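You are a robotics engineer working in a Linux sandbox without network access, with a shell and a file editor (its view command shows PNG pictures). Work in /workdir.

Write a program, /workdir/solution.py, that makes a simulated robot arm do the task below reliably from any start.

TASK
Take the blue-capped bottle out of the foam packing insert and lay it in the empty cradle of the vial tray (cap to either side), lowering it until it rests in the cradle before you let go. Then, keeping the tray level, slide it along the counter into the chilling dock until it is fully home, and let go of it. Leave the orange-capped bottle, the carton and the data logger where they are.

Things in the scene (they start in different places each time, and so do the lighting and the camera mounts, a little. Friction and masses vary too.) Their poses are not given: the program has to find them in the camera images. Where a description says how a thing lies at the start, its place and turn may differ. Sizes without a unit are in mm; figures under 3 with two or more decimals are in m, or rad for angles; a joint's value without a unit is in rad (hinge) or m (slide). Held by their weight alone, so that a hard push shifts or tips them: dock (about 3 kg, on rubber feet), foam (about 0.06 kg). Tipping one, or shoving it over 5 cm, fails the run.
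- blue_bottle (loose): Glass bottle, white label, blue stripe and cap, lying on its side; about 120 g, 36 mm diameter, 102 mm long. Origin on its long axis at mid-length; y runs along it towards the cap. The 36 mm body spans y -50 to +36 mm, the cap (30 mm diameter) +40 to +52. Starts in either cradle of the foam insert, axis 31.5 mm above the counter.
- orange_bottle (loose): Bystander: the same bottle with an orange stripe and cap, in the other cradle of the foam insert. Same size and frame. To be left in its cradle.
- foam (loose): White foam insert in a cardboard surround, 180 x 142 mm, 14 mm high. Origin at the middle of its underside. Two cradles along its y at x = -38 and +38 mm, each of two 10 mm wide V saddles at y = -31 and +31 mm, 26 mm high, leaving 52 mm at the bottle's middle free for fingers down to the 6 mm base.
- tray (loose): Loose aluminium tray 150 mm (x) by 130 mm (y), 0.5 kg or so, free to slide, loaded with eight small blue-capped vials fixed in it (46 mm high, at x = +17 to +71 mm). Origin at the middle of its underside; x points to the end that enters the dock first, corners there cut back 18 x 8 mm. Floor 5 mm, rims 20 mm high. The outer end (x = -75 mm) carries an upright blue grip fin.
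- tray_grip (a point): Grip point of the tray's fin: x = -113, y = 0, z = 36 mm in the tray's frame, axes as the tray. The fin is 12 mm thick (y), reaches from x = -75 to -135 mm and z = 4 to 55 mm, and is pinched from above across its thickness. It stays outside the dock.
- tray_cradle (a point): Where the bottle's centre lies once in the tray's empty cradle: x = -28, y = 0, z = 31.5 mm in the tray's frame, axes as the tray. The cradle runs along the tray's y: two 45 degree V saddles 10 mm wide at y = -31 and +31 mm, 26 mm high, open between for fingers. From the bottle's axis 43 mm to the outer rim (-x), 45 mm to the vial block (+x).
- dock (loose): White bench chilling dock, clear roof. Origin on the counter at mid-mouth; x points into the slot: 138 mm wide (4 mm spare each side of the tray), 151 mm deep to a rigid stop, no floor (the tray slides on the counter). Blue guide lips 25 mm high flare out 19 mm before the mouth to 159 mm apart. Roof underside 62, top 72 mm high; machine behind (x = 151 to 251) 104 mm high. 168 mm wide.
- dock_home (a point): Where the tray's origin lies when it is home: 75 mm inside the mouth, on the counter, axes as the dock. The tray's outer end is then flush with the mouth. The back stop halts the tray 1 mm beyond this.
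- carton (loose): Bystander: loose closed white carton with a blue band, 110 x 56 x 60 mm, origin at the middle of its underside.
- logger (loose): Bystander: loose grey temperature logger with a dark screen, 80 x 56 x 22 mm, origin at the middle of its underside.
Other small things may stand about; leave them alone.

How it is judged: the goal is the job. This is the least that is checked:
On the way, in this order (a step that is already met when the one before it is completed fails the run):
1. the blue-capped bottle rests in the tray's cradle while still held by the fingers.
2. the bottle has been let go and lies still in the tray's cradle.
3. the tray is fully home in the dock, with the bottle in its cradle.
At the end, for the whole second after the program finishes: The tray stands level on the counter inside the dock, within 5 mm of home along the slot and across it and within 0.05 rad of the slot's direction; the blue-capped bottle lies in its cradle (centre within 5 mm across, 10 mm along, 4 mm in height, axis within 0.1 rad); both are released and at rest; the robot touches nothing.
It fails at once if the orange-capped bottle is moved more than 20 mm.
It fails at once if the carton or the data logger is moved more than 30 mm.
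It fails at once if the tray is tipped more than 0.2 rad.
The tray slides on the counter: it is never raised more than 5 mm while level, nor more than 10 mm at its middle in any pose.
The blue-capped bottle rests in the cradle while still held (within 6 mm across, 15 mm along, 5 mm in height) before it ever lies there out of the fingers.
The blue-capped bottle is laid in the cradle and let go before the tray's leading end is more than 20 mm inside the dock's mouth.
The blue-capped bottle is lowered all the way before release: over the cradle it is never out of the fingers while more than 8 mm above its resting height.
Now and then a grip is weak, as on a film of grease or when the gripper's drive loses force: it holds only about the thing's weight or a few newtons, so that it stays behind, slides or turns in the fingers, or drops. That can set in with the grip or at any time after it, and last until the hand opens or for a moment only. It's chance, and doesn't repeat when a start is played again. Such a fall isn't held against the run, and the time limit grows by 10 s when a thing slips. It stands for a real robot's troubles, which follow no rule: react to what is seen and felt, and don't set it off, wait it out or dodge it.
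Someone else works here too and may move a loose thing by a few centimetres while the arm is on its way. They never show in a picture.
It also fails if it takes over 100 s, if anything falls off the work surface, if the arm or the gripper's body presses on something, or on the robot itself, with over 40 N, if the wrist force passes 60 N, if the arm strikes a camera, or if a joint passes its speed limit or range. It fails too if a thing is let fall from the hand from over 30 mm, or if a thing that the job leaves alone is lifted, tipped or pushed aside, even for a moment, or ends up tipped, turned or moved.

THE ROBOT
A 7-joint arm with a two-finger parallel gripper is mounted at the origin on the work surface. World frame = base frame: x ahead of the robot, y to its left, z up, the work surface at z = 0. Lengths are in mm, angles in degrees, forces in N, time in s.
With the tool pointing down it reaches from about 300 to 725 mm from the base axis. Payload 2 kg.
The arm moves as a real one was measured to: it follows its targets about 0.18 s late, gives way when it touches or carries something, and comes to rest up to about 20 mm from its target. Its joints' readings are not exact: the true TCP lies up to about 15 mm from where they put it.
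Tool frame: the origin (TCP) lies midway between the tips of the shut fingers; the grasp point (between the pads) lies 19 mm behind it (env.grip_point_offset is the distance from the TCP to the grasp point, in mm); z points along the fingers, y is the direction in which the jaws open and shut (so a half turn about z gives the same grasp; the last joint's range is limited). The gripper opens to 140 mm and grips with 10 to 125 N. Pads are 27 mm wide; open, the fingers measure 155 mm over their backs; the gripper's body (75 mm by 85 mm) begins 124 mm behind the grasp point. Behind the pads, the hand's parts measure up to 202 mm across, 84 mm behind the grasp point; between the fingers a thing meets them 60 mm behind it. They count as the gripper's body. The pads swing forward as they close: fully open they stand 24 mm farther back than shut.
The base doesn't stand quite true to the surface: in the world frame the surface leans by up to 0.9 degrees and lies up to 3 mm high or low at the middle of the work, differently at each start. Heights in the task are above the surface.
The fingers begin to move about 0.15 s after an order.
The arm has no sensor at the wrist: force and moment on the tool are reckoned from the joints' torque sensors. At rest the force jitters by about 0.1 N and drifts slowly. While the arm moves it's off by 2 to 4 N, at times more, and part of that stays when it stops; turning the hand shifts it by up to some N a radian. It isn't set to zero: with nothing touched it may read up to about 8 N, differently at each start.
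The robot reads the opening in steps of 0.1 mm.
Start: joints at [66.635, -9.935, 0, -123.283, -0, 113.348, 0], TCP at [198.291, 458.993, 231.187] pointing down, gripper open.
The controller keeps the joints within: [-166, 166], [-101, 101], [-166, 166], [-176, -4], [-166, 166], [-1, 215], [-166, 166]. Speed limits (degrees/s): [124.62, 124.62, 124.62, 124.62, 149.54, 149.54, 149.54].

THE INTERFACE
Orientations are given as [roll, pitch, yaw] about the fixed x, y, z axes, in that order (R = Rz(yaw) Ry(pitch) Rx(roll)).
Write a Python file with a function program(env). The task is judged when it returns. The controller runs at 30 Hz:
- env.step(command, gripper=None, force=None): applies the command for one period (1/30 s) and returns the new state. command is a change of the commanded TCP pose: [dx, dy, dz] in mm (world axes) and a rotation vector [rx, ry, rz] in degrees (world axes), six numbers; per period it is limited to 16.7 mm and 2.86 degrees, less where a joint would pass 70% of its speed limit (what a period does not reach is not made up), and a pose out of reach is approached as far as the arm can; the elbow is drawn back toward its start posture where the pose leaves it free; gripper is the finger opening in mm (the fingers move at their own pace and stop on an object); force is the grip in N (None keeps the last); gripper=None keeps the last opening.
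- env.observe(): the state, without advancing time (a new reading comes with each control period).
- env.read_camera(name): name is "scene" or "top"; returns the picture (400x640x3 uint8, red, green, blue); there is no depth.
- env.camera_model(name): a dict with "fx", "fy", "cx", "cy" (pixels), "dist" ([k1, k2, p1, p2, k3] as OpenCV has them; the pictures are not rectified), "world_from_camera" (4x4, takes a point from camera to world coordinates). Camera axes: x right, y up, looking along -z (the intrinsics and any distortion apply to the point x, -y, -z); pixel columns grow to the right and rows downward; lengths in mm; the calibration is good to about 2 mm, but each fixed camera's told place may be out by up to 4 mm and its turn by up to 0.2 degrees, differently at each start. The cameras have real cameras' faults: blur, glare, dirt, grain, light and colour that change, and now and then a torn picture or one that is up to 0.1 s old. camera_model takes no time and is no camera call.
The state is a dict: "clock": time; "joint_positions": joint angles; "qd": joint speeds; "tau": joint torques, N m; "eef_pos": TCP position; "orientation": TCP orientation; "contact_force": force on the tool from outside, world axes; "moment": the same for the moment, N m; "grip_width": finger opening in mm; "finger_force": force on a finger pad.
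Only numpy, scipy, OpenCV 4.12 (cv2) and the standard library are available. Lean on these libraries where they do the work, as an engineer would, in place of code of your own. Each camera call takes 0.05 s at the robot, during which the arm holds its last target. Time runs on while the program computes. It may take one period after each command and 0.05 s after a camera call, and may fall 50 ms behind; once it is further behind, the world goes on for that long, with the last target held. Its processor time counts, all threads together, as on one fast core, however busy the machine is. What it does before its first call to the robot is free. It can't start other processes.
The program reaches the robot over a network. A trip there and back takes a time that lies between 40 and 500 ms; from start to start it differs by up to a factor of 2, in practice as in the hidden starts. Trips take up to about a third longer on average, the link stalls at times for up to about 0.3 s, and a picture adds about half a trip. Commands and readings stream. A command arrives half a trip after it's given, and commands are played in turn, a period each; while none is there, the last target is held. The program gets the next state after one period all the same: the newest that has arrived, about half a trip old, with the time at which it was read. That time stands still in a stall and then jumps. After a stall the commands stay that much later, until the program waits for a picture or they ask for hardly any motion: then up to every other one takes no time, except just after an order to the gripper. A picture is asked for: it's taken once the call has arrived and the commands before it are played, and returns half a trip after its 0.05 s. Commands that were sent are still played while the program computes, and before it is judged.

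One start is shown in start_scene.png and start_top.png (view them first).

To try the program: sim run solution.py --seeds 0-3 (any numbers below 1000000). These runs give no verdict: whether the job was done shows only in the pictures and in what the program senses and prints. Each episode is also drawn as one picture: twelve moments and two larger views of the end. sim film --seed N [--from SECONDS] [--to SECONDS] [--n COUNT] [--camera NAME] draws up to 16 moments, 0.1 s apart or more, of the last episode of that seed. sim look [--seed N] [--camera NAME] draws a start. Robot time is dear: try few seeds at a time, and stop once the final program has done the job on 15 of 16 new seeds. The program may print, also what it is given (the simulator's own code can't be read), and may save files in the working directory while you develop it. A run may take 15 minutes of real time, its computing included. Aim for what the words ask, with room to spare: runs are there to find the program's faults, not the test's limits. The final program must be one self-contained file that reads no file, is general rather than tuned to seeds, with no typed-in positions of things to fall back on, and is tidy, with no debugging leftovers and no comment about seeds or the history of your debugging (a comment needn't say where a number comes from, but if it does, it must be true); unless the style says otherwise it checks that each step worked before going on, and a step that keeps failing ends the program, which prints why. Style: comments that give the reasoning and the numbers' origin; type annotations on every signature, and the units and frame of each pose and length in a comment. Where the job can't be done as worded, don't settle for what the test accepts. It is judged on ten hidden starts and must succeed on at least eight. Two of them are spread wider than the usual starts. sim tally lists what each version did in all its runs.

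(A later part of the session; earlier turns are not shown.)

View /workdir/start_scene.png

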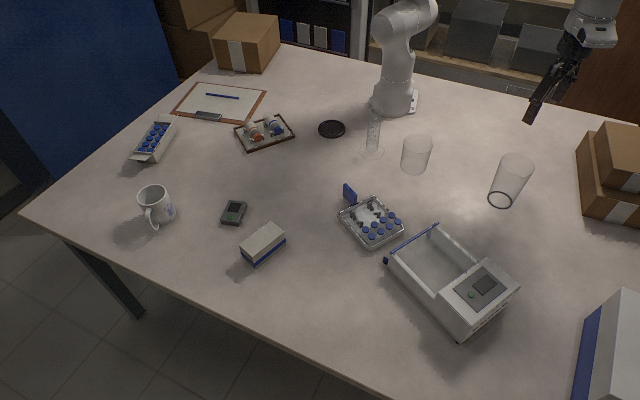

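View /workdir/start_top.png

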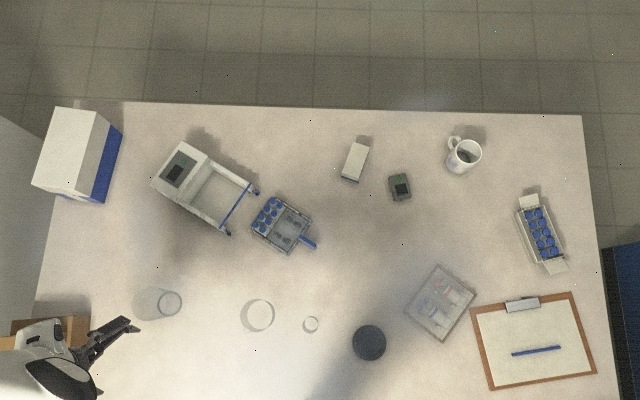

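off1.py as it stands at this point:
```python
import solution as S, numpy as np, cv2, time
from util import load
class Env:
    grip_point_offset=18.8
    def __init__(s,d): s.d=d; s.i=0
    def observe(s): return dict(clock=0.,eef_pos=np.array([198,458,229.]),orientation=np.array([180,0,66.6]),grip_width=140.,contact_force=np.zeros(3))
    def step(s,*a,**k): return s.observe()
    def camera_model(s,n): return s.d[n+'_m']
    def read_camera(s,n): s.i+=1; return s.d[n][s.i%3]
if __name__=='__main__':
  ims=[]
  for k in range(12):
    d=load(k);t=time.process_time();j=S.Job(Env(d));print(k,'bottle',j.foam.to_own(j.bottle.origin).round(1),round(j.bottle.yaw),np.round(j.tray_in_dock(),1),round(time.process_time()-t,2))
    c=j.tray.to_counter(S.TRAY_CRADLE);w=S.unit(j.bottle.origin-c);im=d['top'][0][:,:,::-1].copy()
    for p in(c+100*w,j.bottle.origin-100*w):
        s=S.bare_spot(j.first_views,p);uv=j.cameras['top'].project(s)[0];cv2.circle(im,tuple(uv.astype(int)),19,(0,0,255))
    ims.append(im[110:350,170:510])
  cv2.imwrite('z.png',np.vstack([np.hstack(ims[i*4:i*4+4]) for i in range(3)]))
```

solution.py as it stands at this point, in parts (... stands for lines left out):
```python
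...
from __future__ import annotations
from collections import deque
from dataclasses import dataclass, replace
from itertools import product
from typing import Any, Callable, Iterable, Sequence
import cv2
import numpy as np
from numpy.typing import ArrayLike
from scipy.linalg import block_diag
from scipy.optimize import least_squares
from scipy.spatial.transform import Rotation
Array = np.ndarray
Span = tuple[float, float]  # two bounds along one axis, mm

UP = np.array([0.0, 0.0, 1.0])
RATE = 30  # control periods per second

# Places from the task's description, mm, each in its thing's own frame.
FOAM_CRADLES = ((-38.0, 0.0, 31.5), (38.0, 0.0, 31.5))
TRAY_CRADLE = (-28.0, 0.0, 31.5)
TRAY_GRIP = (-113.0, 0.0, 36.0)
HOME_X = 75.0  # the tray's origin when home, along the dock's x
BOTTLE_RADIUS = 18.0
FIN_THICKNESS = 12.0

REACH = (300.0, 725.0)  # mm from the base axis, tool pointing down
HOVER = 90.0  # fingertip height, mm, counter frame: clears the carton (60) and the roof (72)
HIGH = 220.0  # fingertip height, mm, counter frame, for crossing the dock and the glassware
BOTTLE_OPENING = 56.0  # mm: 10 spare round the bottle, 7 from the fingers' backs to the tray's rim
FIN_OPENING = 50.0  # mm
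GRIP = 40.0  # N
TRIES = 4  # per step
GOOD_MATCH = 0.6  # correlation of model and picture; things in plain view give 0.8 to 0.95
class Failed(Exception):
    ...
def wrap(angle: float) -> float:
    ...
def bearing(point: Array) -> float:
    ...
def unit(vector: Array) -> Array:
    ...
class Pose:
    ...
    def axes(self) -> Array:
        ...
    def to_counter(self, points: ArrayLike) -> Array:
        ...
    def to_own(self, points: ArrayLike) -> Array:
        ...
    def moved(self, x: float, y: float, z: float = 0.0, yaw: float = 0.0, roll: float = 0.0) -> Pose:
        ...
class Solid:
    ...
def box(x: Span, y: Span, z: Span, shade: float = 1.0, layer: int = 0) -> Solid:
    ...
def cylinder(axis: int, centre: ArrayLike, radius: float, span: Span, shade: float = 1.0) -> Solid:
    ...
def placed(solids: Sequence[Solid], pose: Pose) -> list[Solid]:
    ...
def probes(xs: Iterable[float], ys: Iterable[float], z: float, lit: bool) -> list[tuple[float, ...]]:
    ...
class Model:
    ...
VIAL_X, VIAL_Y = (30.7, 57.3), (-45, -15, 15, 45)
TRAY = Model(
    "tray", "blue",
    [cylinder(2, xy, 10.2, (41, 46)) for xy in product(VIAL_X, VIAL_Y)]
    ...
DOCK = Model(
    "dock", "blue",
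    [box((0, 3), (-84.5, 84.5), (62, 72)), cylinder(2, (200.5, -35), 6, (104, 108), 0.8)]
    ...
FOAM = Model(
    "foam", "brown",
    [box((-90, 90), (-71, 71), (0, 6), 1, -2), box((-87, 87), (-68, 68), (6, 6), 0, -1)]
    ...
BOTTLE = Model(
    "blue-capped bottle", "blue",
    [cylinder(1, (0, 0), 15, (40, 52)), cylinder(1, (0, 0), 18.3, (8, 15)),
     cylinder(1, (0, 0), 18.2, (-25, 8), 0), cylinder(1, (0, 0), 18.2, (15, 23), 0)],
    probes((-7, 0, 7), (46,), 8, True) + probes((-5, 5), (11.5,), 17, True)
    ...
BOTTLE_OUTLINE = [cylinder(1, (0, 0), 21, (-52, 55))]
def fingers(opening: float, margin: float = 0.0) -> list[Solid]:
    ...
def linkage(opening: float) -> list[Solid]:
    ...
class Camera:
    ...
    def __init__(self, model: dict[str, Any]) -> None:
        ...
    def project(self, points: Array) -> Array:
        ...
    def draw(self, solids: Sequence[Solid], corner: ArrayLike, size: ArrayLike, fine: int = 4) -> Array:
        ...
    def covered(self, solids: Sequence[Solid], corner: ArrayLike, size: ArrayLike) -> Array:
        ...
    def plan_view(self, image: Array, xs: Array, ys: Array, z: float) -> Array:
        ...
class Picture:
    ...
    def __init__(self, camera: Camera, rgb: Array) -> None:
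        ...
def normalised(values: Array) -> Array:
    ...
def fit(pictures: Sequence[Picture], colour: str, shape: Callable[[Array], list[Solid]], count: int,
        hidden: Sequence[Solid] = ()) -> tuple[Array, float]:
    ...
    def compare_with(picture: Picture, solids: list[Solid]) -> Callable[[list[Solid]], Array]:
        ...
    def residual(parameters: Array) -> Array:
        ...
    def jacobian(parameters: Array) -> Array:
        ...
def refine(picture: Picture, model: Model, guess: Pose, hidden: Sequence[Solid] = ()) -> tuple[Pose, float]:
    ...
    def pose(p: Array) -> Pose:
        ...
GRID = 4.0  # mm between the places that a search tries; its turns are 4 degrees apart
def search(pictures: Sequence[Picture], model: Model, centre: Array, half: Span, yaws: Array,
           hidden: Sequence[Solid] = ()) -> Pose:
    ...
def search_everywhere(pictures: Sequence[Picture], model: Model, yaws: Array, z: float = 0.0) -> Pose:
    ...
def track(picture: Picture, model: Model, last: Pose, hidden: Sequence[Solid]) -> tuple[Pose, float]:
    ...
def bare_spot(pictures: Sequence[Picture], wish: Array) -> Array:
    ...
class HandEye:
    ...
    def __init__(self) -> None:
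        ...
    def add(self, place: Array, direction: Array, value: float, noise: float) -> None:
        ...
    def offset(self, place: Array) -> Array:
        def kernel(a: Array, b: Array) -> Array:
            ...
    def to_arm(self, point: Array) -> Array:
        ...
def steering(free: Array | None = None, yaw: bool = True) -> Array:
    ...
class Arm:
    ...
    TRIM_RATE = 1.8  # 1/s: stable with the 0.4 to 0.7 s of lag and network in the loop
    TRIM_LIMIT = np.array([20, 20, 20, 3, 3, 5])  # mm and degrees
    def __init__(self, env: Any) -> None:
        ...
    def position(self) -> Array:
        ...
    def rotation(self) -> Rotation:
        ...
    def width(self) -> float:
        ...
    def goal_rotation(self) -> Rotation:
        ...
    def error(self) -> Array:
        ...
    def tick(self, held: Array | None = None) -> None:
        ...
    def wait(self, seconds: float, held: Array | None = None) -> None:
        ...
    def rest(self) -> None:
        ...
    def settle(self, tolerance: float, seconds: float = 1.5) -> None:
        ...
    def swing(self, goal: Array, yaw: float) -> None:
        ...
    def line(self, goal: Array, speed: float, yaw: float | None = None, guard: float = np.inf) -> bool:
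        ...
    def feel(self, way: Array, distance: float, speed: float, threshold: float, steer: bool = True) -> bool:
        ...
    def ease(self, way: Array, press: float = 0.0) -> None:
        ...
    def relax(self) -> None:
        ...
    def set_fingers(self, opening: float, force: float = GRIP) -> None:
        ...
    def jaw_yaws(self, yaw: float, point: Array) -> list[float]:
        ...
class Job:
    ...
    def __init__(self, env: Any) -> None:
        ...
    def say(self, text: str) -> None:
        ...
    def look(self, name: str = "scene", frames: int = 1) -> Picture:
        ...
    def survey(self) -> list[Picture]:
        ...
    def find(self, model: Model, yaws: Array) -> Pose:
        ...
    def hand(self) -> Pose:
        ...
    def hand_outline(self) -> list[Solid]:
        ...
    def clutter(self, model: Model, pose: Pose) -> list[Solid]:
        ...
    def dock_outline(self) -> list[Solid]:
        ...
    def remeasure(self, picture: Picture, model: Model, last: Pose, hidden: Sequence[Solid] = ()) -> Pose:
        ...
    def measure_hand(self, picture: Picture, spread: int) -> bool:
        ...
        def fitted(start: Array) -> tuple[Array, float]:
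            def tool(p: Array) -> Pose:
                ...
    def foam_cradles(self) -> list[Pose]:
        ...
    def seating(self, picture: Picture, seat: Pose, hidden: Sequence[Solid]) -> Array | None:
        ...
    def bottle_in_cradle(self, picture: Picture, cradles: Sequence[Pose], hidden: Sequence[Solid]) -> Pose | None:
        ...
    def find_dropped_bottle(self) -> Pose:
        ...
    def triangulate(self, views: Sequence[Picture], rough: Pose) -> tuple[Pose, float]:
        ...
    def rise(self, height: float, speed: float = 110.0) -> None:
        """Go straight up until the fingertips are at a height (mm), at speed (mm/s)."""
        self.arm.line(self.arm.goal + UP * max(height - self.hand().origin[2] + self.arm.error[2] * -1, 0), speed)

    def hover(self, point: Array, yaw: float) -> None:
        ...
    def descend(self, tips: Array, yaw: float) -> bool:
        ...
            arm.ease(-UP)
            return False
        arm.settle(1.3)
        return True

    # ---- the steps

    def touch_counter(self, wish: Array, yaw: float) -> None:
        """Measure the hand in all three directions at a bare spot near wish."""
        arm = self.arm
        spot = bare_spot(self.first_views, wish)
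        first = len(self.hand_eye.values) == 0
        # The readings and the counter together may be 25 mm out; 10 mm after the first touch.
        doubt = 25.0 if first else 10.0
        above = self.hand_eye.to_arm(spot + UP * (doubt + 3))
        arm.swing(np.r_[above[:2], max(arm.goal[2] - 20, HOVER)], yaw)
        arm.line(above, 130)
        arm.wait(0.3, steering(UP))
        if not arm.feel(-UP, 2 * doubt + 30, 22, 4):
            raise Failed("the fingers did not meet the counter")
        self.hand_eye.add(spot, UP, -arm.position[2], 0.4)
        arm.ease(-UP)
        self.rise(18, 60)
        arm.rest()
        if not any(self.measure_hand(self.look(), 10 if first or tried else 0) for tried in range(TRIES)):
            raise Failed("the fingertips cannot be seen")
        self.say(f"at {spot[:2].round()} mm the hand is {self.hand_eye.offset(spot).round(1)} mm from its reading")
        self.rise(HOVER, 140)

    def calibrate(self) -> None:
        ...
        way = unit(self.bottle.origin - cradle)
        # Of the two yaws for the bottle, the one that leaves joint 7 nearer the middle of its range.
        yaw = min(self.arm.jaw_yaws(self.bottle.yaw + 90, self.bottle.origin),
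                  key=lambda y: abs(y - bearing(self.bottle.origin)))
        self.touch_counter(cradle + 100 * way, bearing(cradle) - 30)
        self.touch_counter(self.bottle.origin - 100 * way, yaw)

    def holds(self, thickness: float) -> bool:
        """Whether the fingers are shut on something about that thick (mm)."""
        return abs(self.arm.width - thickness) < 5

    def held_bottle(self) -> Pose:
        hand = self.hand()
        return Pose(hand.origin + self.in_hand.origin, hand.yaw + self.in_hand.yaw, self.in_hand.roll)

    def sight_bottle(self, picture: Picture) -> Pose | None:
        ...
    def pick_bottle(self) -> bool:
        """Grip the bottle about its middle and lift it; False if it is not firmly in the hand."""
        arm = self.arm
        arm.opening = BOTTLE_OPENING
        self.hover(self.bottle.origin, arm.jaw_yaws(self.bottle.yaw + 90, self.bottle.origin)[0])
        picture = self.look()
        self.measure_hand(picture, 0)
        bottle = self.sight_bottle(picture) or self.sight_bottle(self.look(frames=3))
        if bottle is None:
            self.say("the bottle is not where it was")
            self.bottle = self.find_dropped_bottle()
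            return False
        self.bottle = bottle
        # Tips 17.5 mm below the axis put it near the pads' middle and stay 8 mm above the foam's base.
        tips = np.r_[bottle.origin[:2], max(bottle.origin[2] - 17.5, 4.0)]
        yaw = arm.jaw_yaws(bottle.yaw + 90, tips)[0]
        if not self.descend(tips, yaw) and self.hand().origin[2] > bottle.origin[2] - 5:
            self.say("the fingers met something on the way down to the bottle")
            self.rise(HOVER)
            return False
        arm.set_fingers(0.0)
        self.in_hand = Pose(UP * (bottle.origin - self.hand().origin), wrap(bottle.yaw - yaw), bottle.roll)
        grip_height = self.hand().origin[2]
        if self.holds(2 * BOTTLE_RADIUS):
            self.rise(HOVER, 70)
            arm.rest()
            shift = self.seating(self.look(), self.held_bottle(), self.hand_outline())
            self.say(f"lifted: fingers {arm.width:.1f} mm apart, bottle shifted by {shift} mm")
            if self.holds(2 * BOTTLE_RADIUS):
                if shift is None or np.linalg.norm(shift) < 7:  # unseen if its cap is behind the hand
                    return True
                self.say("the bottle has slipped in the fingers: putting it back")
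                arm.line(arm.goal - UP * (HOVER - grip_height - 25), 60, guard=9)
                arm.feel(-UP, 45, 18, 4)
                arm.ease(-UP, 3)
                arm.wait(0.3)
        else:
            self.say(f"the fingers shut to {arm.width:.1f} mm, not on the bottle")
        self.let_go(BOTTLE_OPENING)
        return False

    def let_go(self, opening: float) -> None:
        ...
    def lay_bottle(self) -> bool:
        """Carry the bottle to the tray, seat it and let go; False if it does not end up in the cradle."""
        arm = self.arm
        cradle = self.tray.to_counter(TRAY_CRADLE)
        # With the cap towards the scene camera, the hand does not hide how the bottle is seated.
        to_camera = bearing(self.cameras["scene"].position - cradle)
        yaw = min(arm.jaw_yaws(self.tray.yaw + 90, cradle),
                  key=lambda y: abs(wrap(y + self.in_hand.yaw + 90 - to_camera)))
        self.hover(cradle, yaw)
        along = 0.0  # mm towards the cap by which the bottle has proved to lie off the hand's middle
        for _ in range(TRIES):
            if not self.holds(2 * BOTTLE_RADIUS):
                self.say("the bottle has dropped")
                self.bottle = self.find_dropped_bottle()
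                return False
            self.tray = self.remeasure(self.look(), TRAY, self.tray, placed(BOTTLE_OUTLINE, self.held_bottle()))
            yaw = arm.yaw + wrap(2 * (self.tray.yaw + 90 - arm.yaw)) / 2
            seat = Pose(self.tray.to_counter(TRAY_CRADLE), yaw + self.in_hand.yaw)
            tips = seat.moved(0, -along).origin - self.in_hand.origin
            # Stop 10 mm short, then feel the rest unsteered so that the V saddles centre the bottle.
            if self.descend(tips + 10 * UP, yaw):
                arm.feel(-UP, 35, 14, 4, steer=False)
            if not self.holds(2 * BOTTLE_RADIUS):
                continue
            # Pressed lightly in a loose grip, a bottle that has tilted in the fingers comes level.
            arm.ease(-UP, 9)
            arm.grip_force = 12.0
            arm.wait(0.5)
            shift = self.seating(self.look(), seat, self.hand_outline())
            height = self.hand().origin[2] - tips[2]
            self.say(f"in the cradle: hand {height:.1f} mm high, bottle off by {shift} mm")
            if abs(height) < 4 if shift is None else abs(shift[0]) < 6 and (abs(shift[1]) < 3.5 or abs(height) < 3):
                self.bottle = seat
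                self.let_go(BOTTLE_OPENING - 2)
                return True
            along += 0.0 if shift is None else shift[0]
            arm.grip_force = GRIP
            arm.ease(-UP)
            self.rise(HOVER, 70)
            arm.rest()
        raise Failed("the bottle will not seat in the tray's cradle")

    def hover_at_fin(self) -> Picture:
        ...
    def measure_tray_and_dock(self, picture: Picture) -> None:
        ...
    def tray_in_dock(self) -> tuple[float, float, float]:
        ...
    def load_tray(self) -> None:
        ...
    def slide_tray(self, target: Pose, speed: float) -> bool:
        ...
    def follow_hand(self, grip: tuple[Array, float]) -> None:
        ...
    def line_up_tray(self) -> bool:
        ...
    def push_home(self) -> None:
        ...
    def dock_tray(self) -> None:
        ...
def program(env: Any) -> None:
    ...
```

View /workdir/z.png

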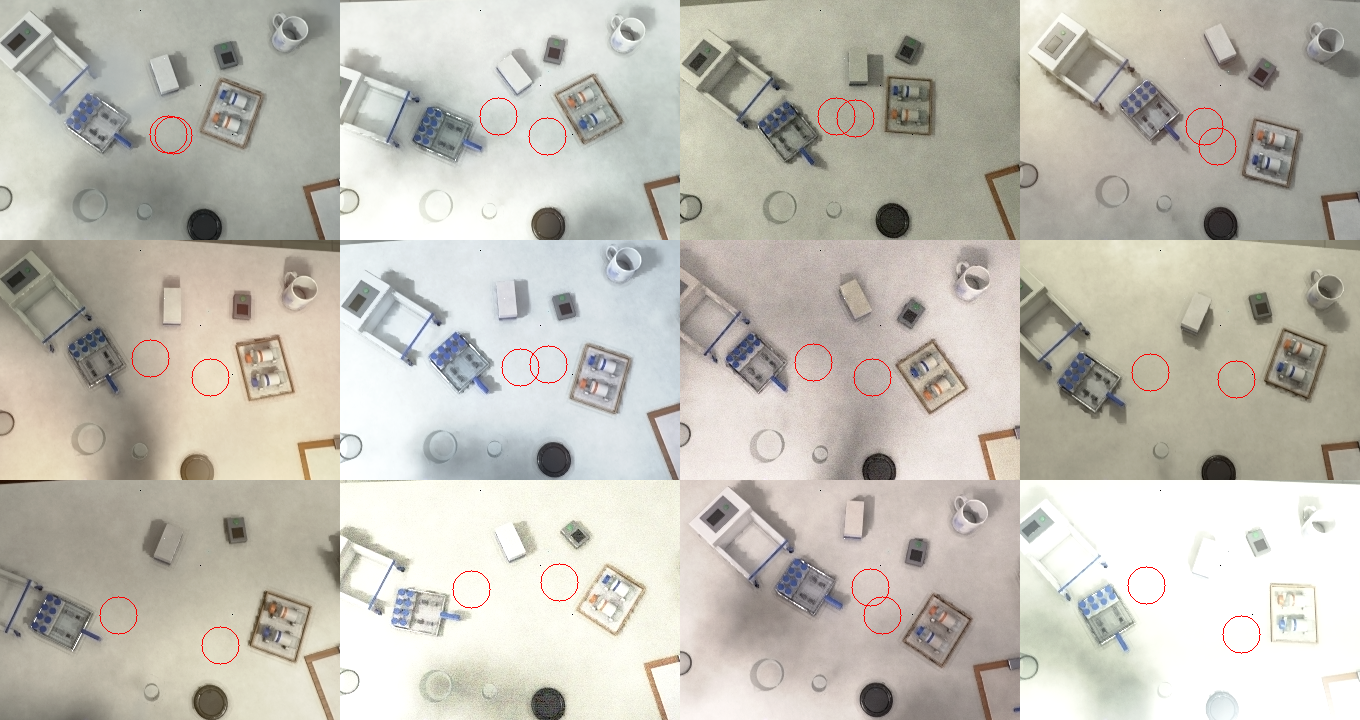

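```bash
cd /workdir; cat > off2.py <<'E'
from off1 import *
S.Job.say=lambda s,t:None
tiles=[]
for k in range(12):
    d=load(k);j=S.Job(Env(d));o=[]
    for v in j.first_views:
        f=S.search([v],S.FOAM,j.foam.origin,(24,24),np.array([j.foam.yaw]));f,m=S.refine(v,S.FOAM,f,j.clutter(S.FOAM,f))
        b=S.Pose(f.to_counter(j.foam.to_own(j.bottle.origin)),f.yaw+j.bottle.yaw-j.foam.yaw)
        b2,m2=S.refine(v,S.BOTTLE,b);p,m3=S.fit([v],'blue',lambda p:S.placed(S.BOTTLE.solids,b.moved(*p)),2)
        o.append(f"{f.yaw:6.1f} free {f.to_own(b2.origin)[:2].round(1)} {b2.yaw-b.yaw:5.1f} {m2:.2f} fixedyaw {f.to_own(b.moved(*p).origin)[:2].round(1)} {m3:.2f}")
    print(k,' | '.join(o))
    v=j.first_views[0];c=v.camera.project(j.foam.origin)[0].astype(int)-[45,40]
    im=np.clip(np.mean(d['scene'],0)[c[1]:c[1]+80,c[0]:c[0]+90,::-1]*1.5,0,255).astype(np.uint8);im=cv2.resize(im,None,fx=5,fy=5,interpolation=cv2.INTER_CUBIC)
    for sol in (S.placed(S.BOTTLE.solids,j.bottle),S.placed(S.FOAM.solids,j.foam)):
        dr=cv2.resize(v.camera.draw(sol,c,(90,80)),None,fx=5,fy=5,interpolation=cv2.INTER_CUBIC)
        cv2.drawContours(im,cv2.findContours((dr>.42).astype(np.uint8),cv2.RETR_LIST,1)[0],-1,(0,255,0))
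    tiles.append(im)
cv2.imwrite('z.png',np.vstack([np.hstack(tiles[i*4:i*4+4]) for i in range(3)]))
E
OMP_NUM_THREADS=1 python3 off2.py
```

View /workdir/z.png

```text
0  157.1 free [-38.2   1.4]  -0.2 0.98 fixedyaw [-38.4   1.4] 0.98 |  157.0 free [-38.8   0.9]   1.4 0.95 fixedyaw [-37.8   1. ] 0.95
1   25.8 free [-36.2  -0.3]   3.5 0.96 fixedyaw [-38.   0.] 0.95 |   25.8 free [-36.9   0.3]  -0.1 0.96 fixedyaw [-36.5   0.5] 0.95
2  170.6 free [-37.4   0. ]  -0.4 0.97 fixedyaw [-37.7   0.1] 0.97 |  170.3 free [-40.   -1.3]   1.6 0.94 fixedyaw [-38.9  -1.5] 0.94
3  170.1 free [37.   0.7]   0.6 0.97 fixedyaw [37.6  0.8] 0.97 |  169.9 free [35.8  0.8]   1.0 0.95 fixedyaw [36.5  0.9] 0.95
4   15.7 free [-38.5  -1.1]   2.7 0.95 fixedyaw [-40.4  -1. ] 0.95 |   15.3 free [-44.1   0.3]  -4.4 0.85 fixedyaw [-40.7   0.2] 0.85
5  155.9 free [-38.7   1.4]   0.5 0.97 fixedyaw [-38.5   1.3] 0.97 |  155.5 free [-37.8   1.1]   0.2 0.97 fixedyaw [-37.4   1. ] 0.97
6   34.0 free [37.2 -4.8]   2.4 0.94 fixedyaw [36.  -4.6] 0.93 |   34.6 free [38.1 -4.3]   0.3 0.95 fixedyaw [37.9 -4.3] 0.95
7  163.2 free [37.8  2.2]  -0.7 0.98 fixedyaw [37.3  2.1] 0.98 |  162.9 free [35.7  2.1]  -0.7 0.94 fixedyaw [34.8  2. ] 0.94
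8  155.0 free [37.4  6.8]   1.7 0.96 fixedyaw [38.7  6.8] 0.96 |  155.0 free [37.3  6. ]  -0.8 0.93 fixedyaw [36.4  5.8] 0.92
9  143.0 free [-37.4  -0.3]  -2.0 0.98 fixedyaw [-38.8  -0.3] 0.98 |  142.7 free [-39.  -2.]   1.2 0.95 fixedyaw [-38.1  -1.8] 0.95
10  147.5 free [38.   0.8]  -0.0 0.98 fixedyaw [37.6  1.1] 0.98 |  147.3 free [36.  -0.6]   1.1 0.94 fixedyaw [36.7 -0.4] 0.94
11    1.0 free [-35.2  -3.5]   3.7 0.96 fixedyaw [-38.   -3.6] 0.95 |    0.6 free [-36.5  -3. ]   2.9 0.95 fixedyaw [-38.3  -3.1] 0.95
```

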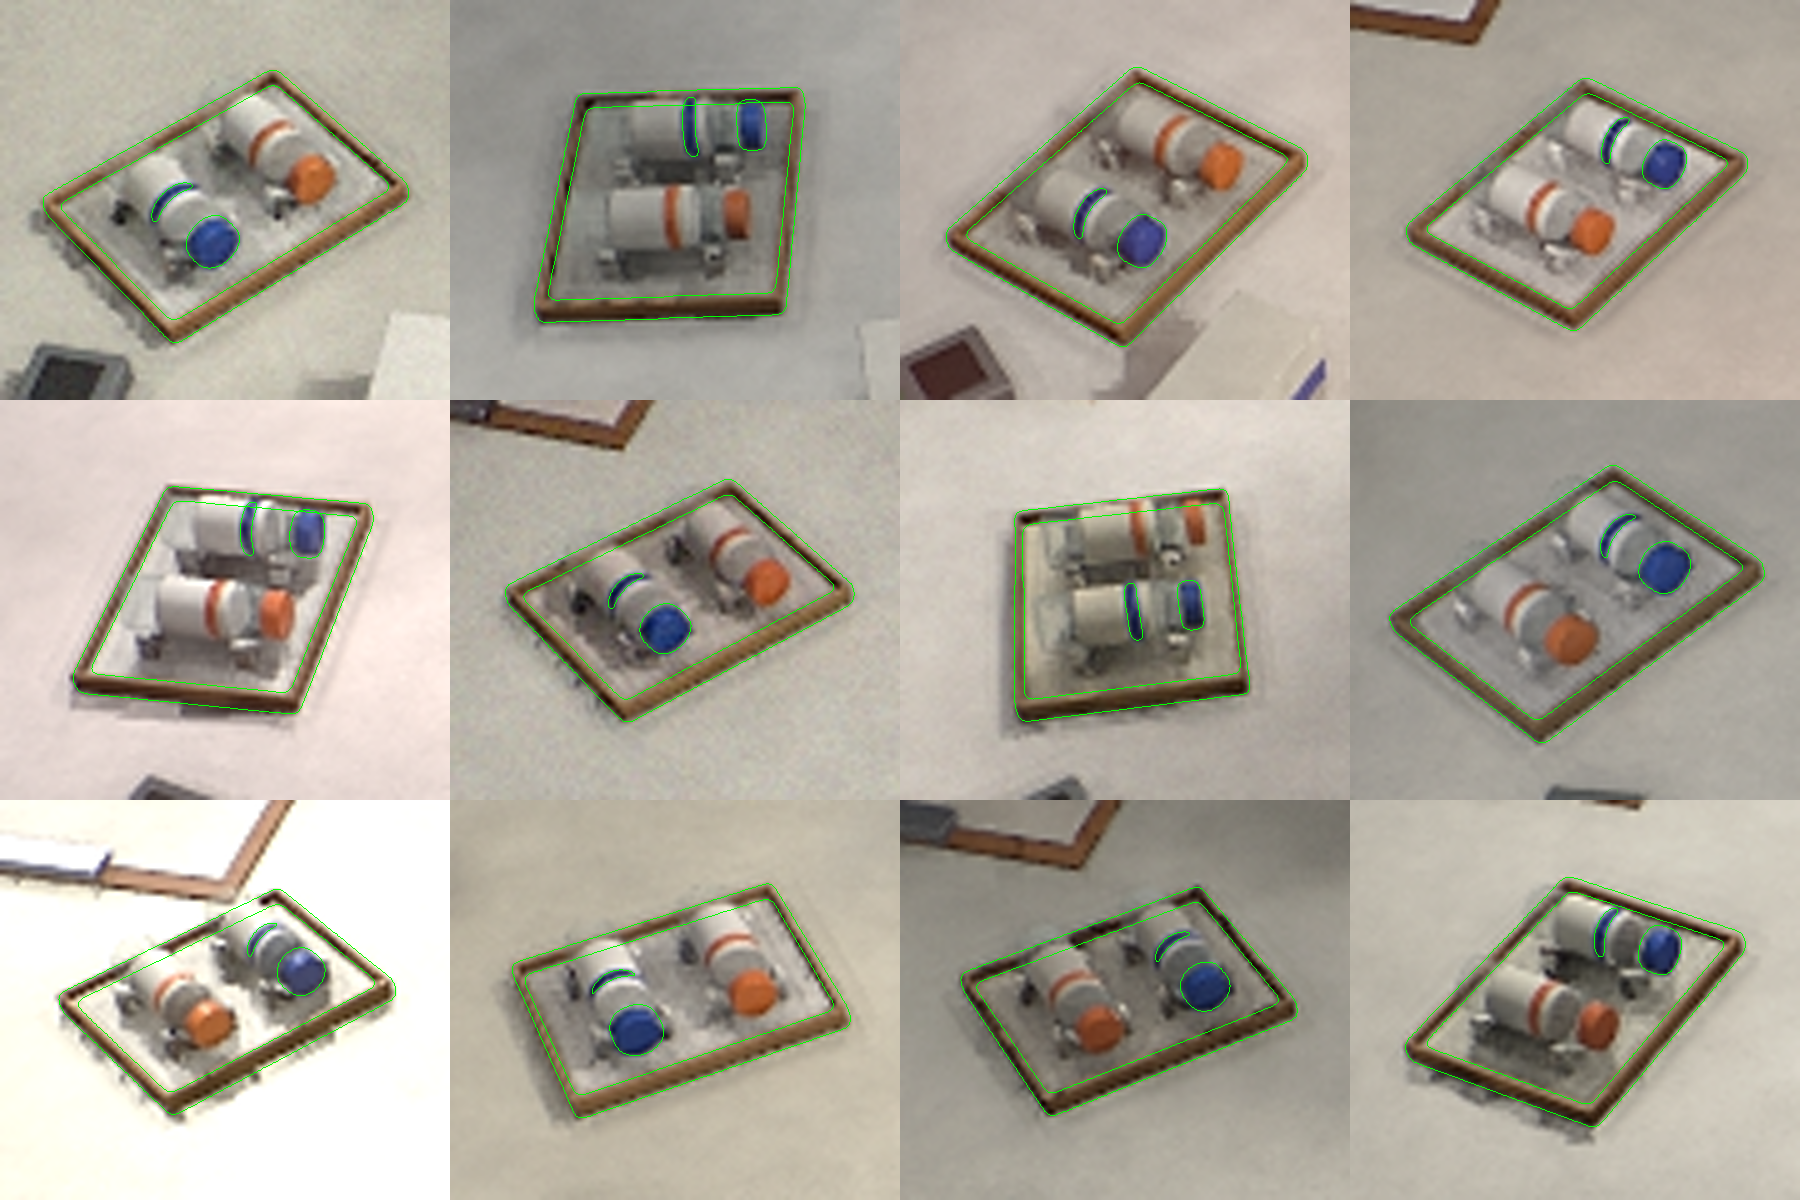

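```bash
cd /workdir; cat > p1.py <<'E'
s=open('solution.py').read()
def rep(a,b):
    global s
    assert s.count(a)==1,(s.count(a),a); s=s.replace(a,b)
i=s.index('    def touch_counter(');j=s.index('    def holds(')
s=s[:i]+'''    def touch(self, point: Array, doubt: float) -> None:
        """From above a point of a level surface, feel for its height, which is known to within doubt (mm)."""
        arm = self.arm
        above = self.hand_eye.to_arm(point + UP * doubt)
        arm.line(np.r_[above[:2], arm.goal[2]], 60)
        arm.line(above, 110)
        arm.wait(0.2, steering(UP))
        if not arm.feel(-UP, 2 * doubt + 30, 22, 4):
            raise Failed("the fingers did not meet the surface")
        self.hand_eye.add(point, UP, point[2] - arm.position[2], 0.4)
        arm.ease(-UP)

    def sight_hand(self, spread: int) -> Picture:
        """Measure the fingertips, which are within spread (mm) of their reading; returns the picture."""
        for tried in range(TRIES):
            picture = self.look(frames=3 if tried else 1)
            if self.measure_hand(picture, 10 if tried else spread):
                return picture
            self.arm.line(self.arm.goal + 15 * UP, 60)  # for a different background
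            self.arm.rest()
        raise Failed("the fingertips cannot be seen")

    def calibrate(self) -> None:
        """Measure the hand in all three directions, in the tray's cradle and beside the foam."""
        arm = self.arm
        cradle = self.tray.to_counter(TRAY_CRADLE)
        # Shut, and turned as for the fin, the fingers have 18 mm to spare between the saddles.
        self.hover(cradle, arm.jaw_yaws(self.tray.yaw, cradle)[0])
        self.tray = self.remeasure(self.sight_hand(10), TRAY, self.tray)
        self.touch(self.tray.to_counter(TRAY_FLOOR), 20)
        self.rise(HOVER, 110)

        spot = bare_spot(self.first_views, self.bottle.origin + 100 * unit(cradle - self.bottle.origin))
        # Of the two yaws for the bottle, the one that leaves joint 7 nearer the middle of its range.
        yaw = min(arm.jaw_yaws(self.bottle.yaw + 90, self.bottle.origin),
                  key=lambda y: abs(y - bearing(self.bottle.origin)))
        arm.swing(self.hand_eye.to_arm(spot + HOVER * UP), yaw)
        self.touch(spot, 14)
        self.rise(20, 60)
        arm.rest()
        self.sight_hand(0)
        self.say(f"the hand is {self.hand_eye.offset(cradle).round(1)} mm from its reading at the tray, "
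                 f"{self.hand_eye.offset(spot).round(1)} mm by the foam")
        self.rise(HOVER, 140)

'''+s[j:]
rep('TRAY_GRIP = (','TRAY_FLOOR = (-28.0, 0.0, 5.0)  # between the saddles\nTRAY_GRIP = (')
rep('''        return Pose(hand.origin + self.in_hand.origin, hand.yaw + self.in_hand.yaw, self.in_hand.roll)''',
'''        return Pose(hand.origin, hand.yaw).moved(*self.in_hand.origin, self.in_hand.yaw, self.in_hand.roll)''')
rep('''        yaw = arm.jaw_yaws(bottle.yaw + 90, tips)[0]
''','''        for cradle in self.foam_cradles() + [self.tray.moved(*TRAY_CRADLE)]:
            if np.linalg.norm(cradle.origin - bottle.origin) < 20:  # share the offset, to clear the saddles
                tips[:2] = (cradle.origin[:2] + bottle.origin[:2]) / 2
        yaw = arm.jaw_yaws(bottle.yaw + 90, tips)[0]
''')
rep('''        self.in_hand = Pose(UP * (bottle.origin - self.hand().origin), wrap(bottle.yaw - yaw), bottle.roll)
''','''        x, _, z = Pose(self.hand().origin, yaw).to_own(bottle.origin)  # the jaws have centred it in y
        self.in_hand = Pose(np.array([x, 0.0, z]), wrap(bottle.yaw - yaw), bottle.roll)
''')
rep('''        along = 0.0  # mm towards the cap by which the bottle has proved to lie off the hand's middle
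''','')
rep('''seat.moved(0, -along).origin - self.in_hand.origin''','''Pose(seat.origin, yaw).to_counter(-self.in_hand.origin)''')
rep('''            along += 0.0 if shift is None else shift[0]
''','''            if shift is not None:
                self.in_hand = self.in_hand.moved(0, shift[0])
''')
rep('''max(height - self.hand().origin[2] + self.arm.error[2] * -1, 0)''','''max(height - self.hand().origin[2] - self.arm.error[2], 0)''')
open('solution.py','w').write(s)
E
python3 p1.py; cat solution.py tail.py > dev.py; time sim run dev.py --seeds 7
```

```text
seed 7: ran (67.51 s, 4.03 s of it while the program computed)
  peaks (forces smoothed over 0.04 s; joint_speed as a share of its limit): {'wrist_N': 18.41, 'joint_speed': 0.5}
  printed:
      1.7 s  tray at [445. 265.] mm, 61.4 degrees, match 0.96
      1.7 s  dock at [542. 353.] mm, 51.4 degrees, match 0.96
      1.7 s  foam at [ 568. -361.] mm, 163.3 degrees, match 0.95
          hand True [436. 222.  86.] [-4.3  5.8  3.8]
          track tray [0. 0.] 0.0 0.96
          hand True [ 450. -212.   14.] [ 6.4  3.4 -0. ]
     19.0 s  the hand is [-12.6   5.2  -5.3] mm from its reading at the tray, [-4.8  7.8 -0.5] mm by the foam
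          hand True [ 526. -352.   86.] [ 1.   2.  -1.6]
          track foam [-0.  -0.2] -0.4 0.95
     29.9 s  lifted: fingers 34.0 mm apart, bottle shifted by [-2.62751693 -1.98885543] mm
          track tray [2.2 0.7] 0.1 0.96
     41.7 s  in the cradle: hand 0.0 mm high, bottle off by [2.13972713 0.27623794] mm
          hand True [392. 166.  87.] [-0.1 -0.3  0.1]
          track tray [0.2 0. ] -1.0 0.97
          track dock [0. 0.] 0.0 0.95
     46.2 s  the bottle lies [-0.  -1.1  0. ] mm from the cradle's middle
          track tray [ 3.2 -1. ] -0.7 0.97
          track dock [0. 0.] 0.0 0.96
     51.4 s  tray in the dock's frame: -125.8, 15.8 mm, 8.3 degrees
          track tray [0.2 0.4] 0.5 0.98
          track dock [0. 0.] 0.0 0.96
     54.4 s  tray in the dock's frame: -122.4, -3.9 mm, -1.0 degrees
          track tray [-0.4  0.2] 0.3 0.98
          track dock [0. 0.] 0.0 0.95
     56.9 s  tray in the dock's frame: -122.5, -0.9 mm, 0.6 degrees
          hand True [519. 324.  85.] [-0.9  1.1  0.4]
          track tray [-0.8  2.9] -0.5 0.91
          track dock [0. 0.] 0.0 0.93
     65.9 s  let go: tray 0.9 mm along and 1.8 mm across from home, -0.4 degrees
     65.9 s  done
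    saved 0
seed 7 drawn, picture: /workdir/pics/film_14_7.png
1 run

real	1m50.065s
user	0m0.034s
sys	0m0.012s
```

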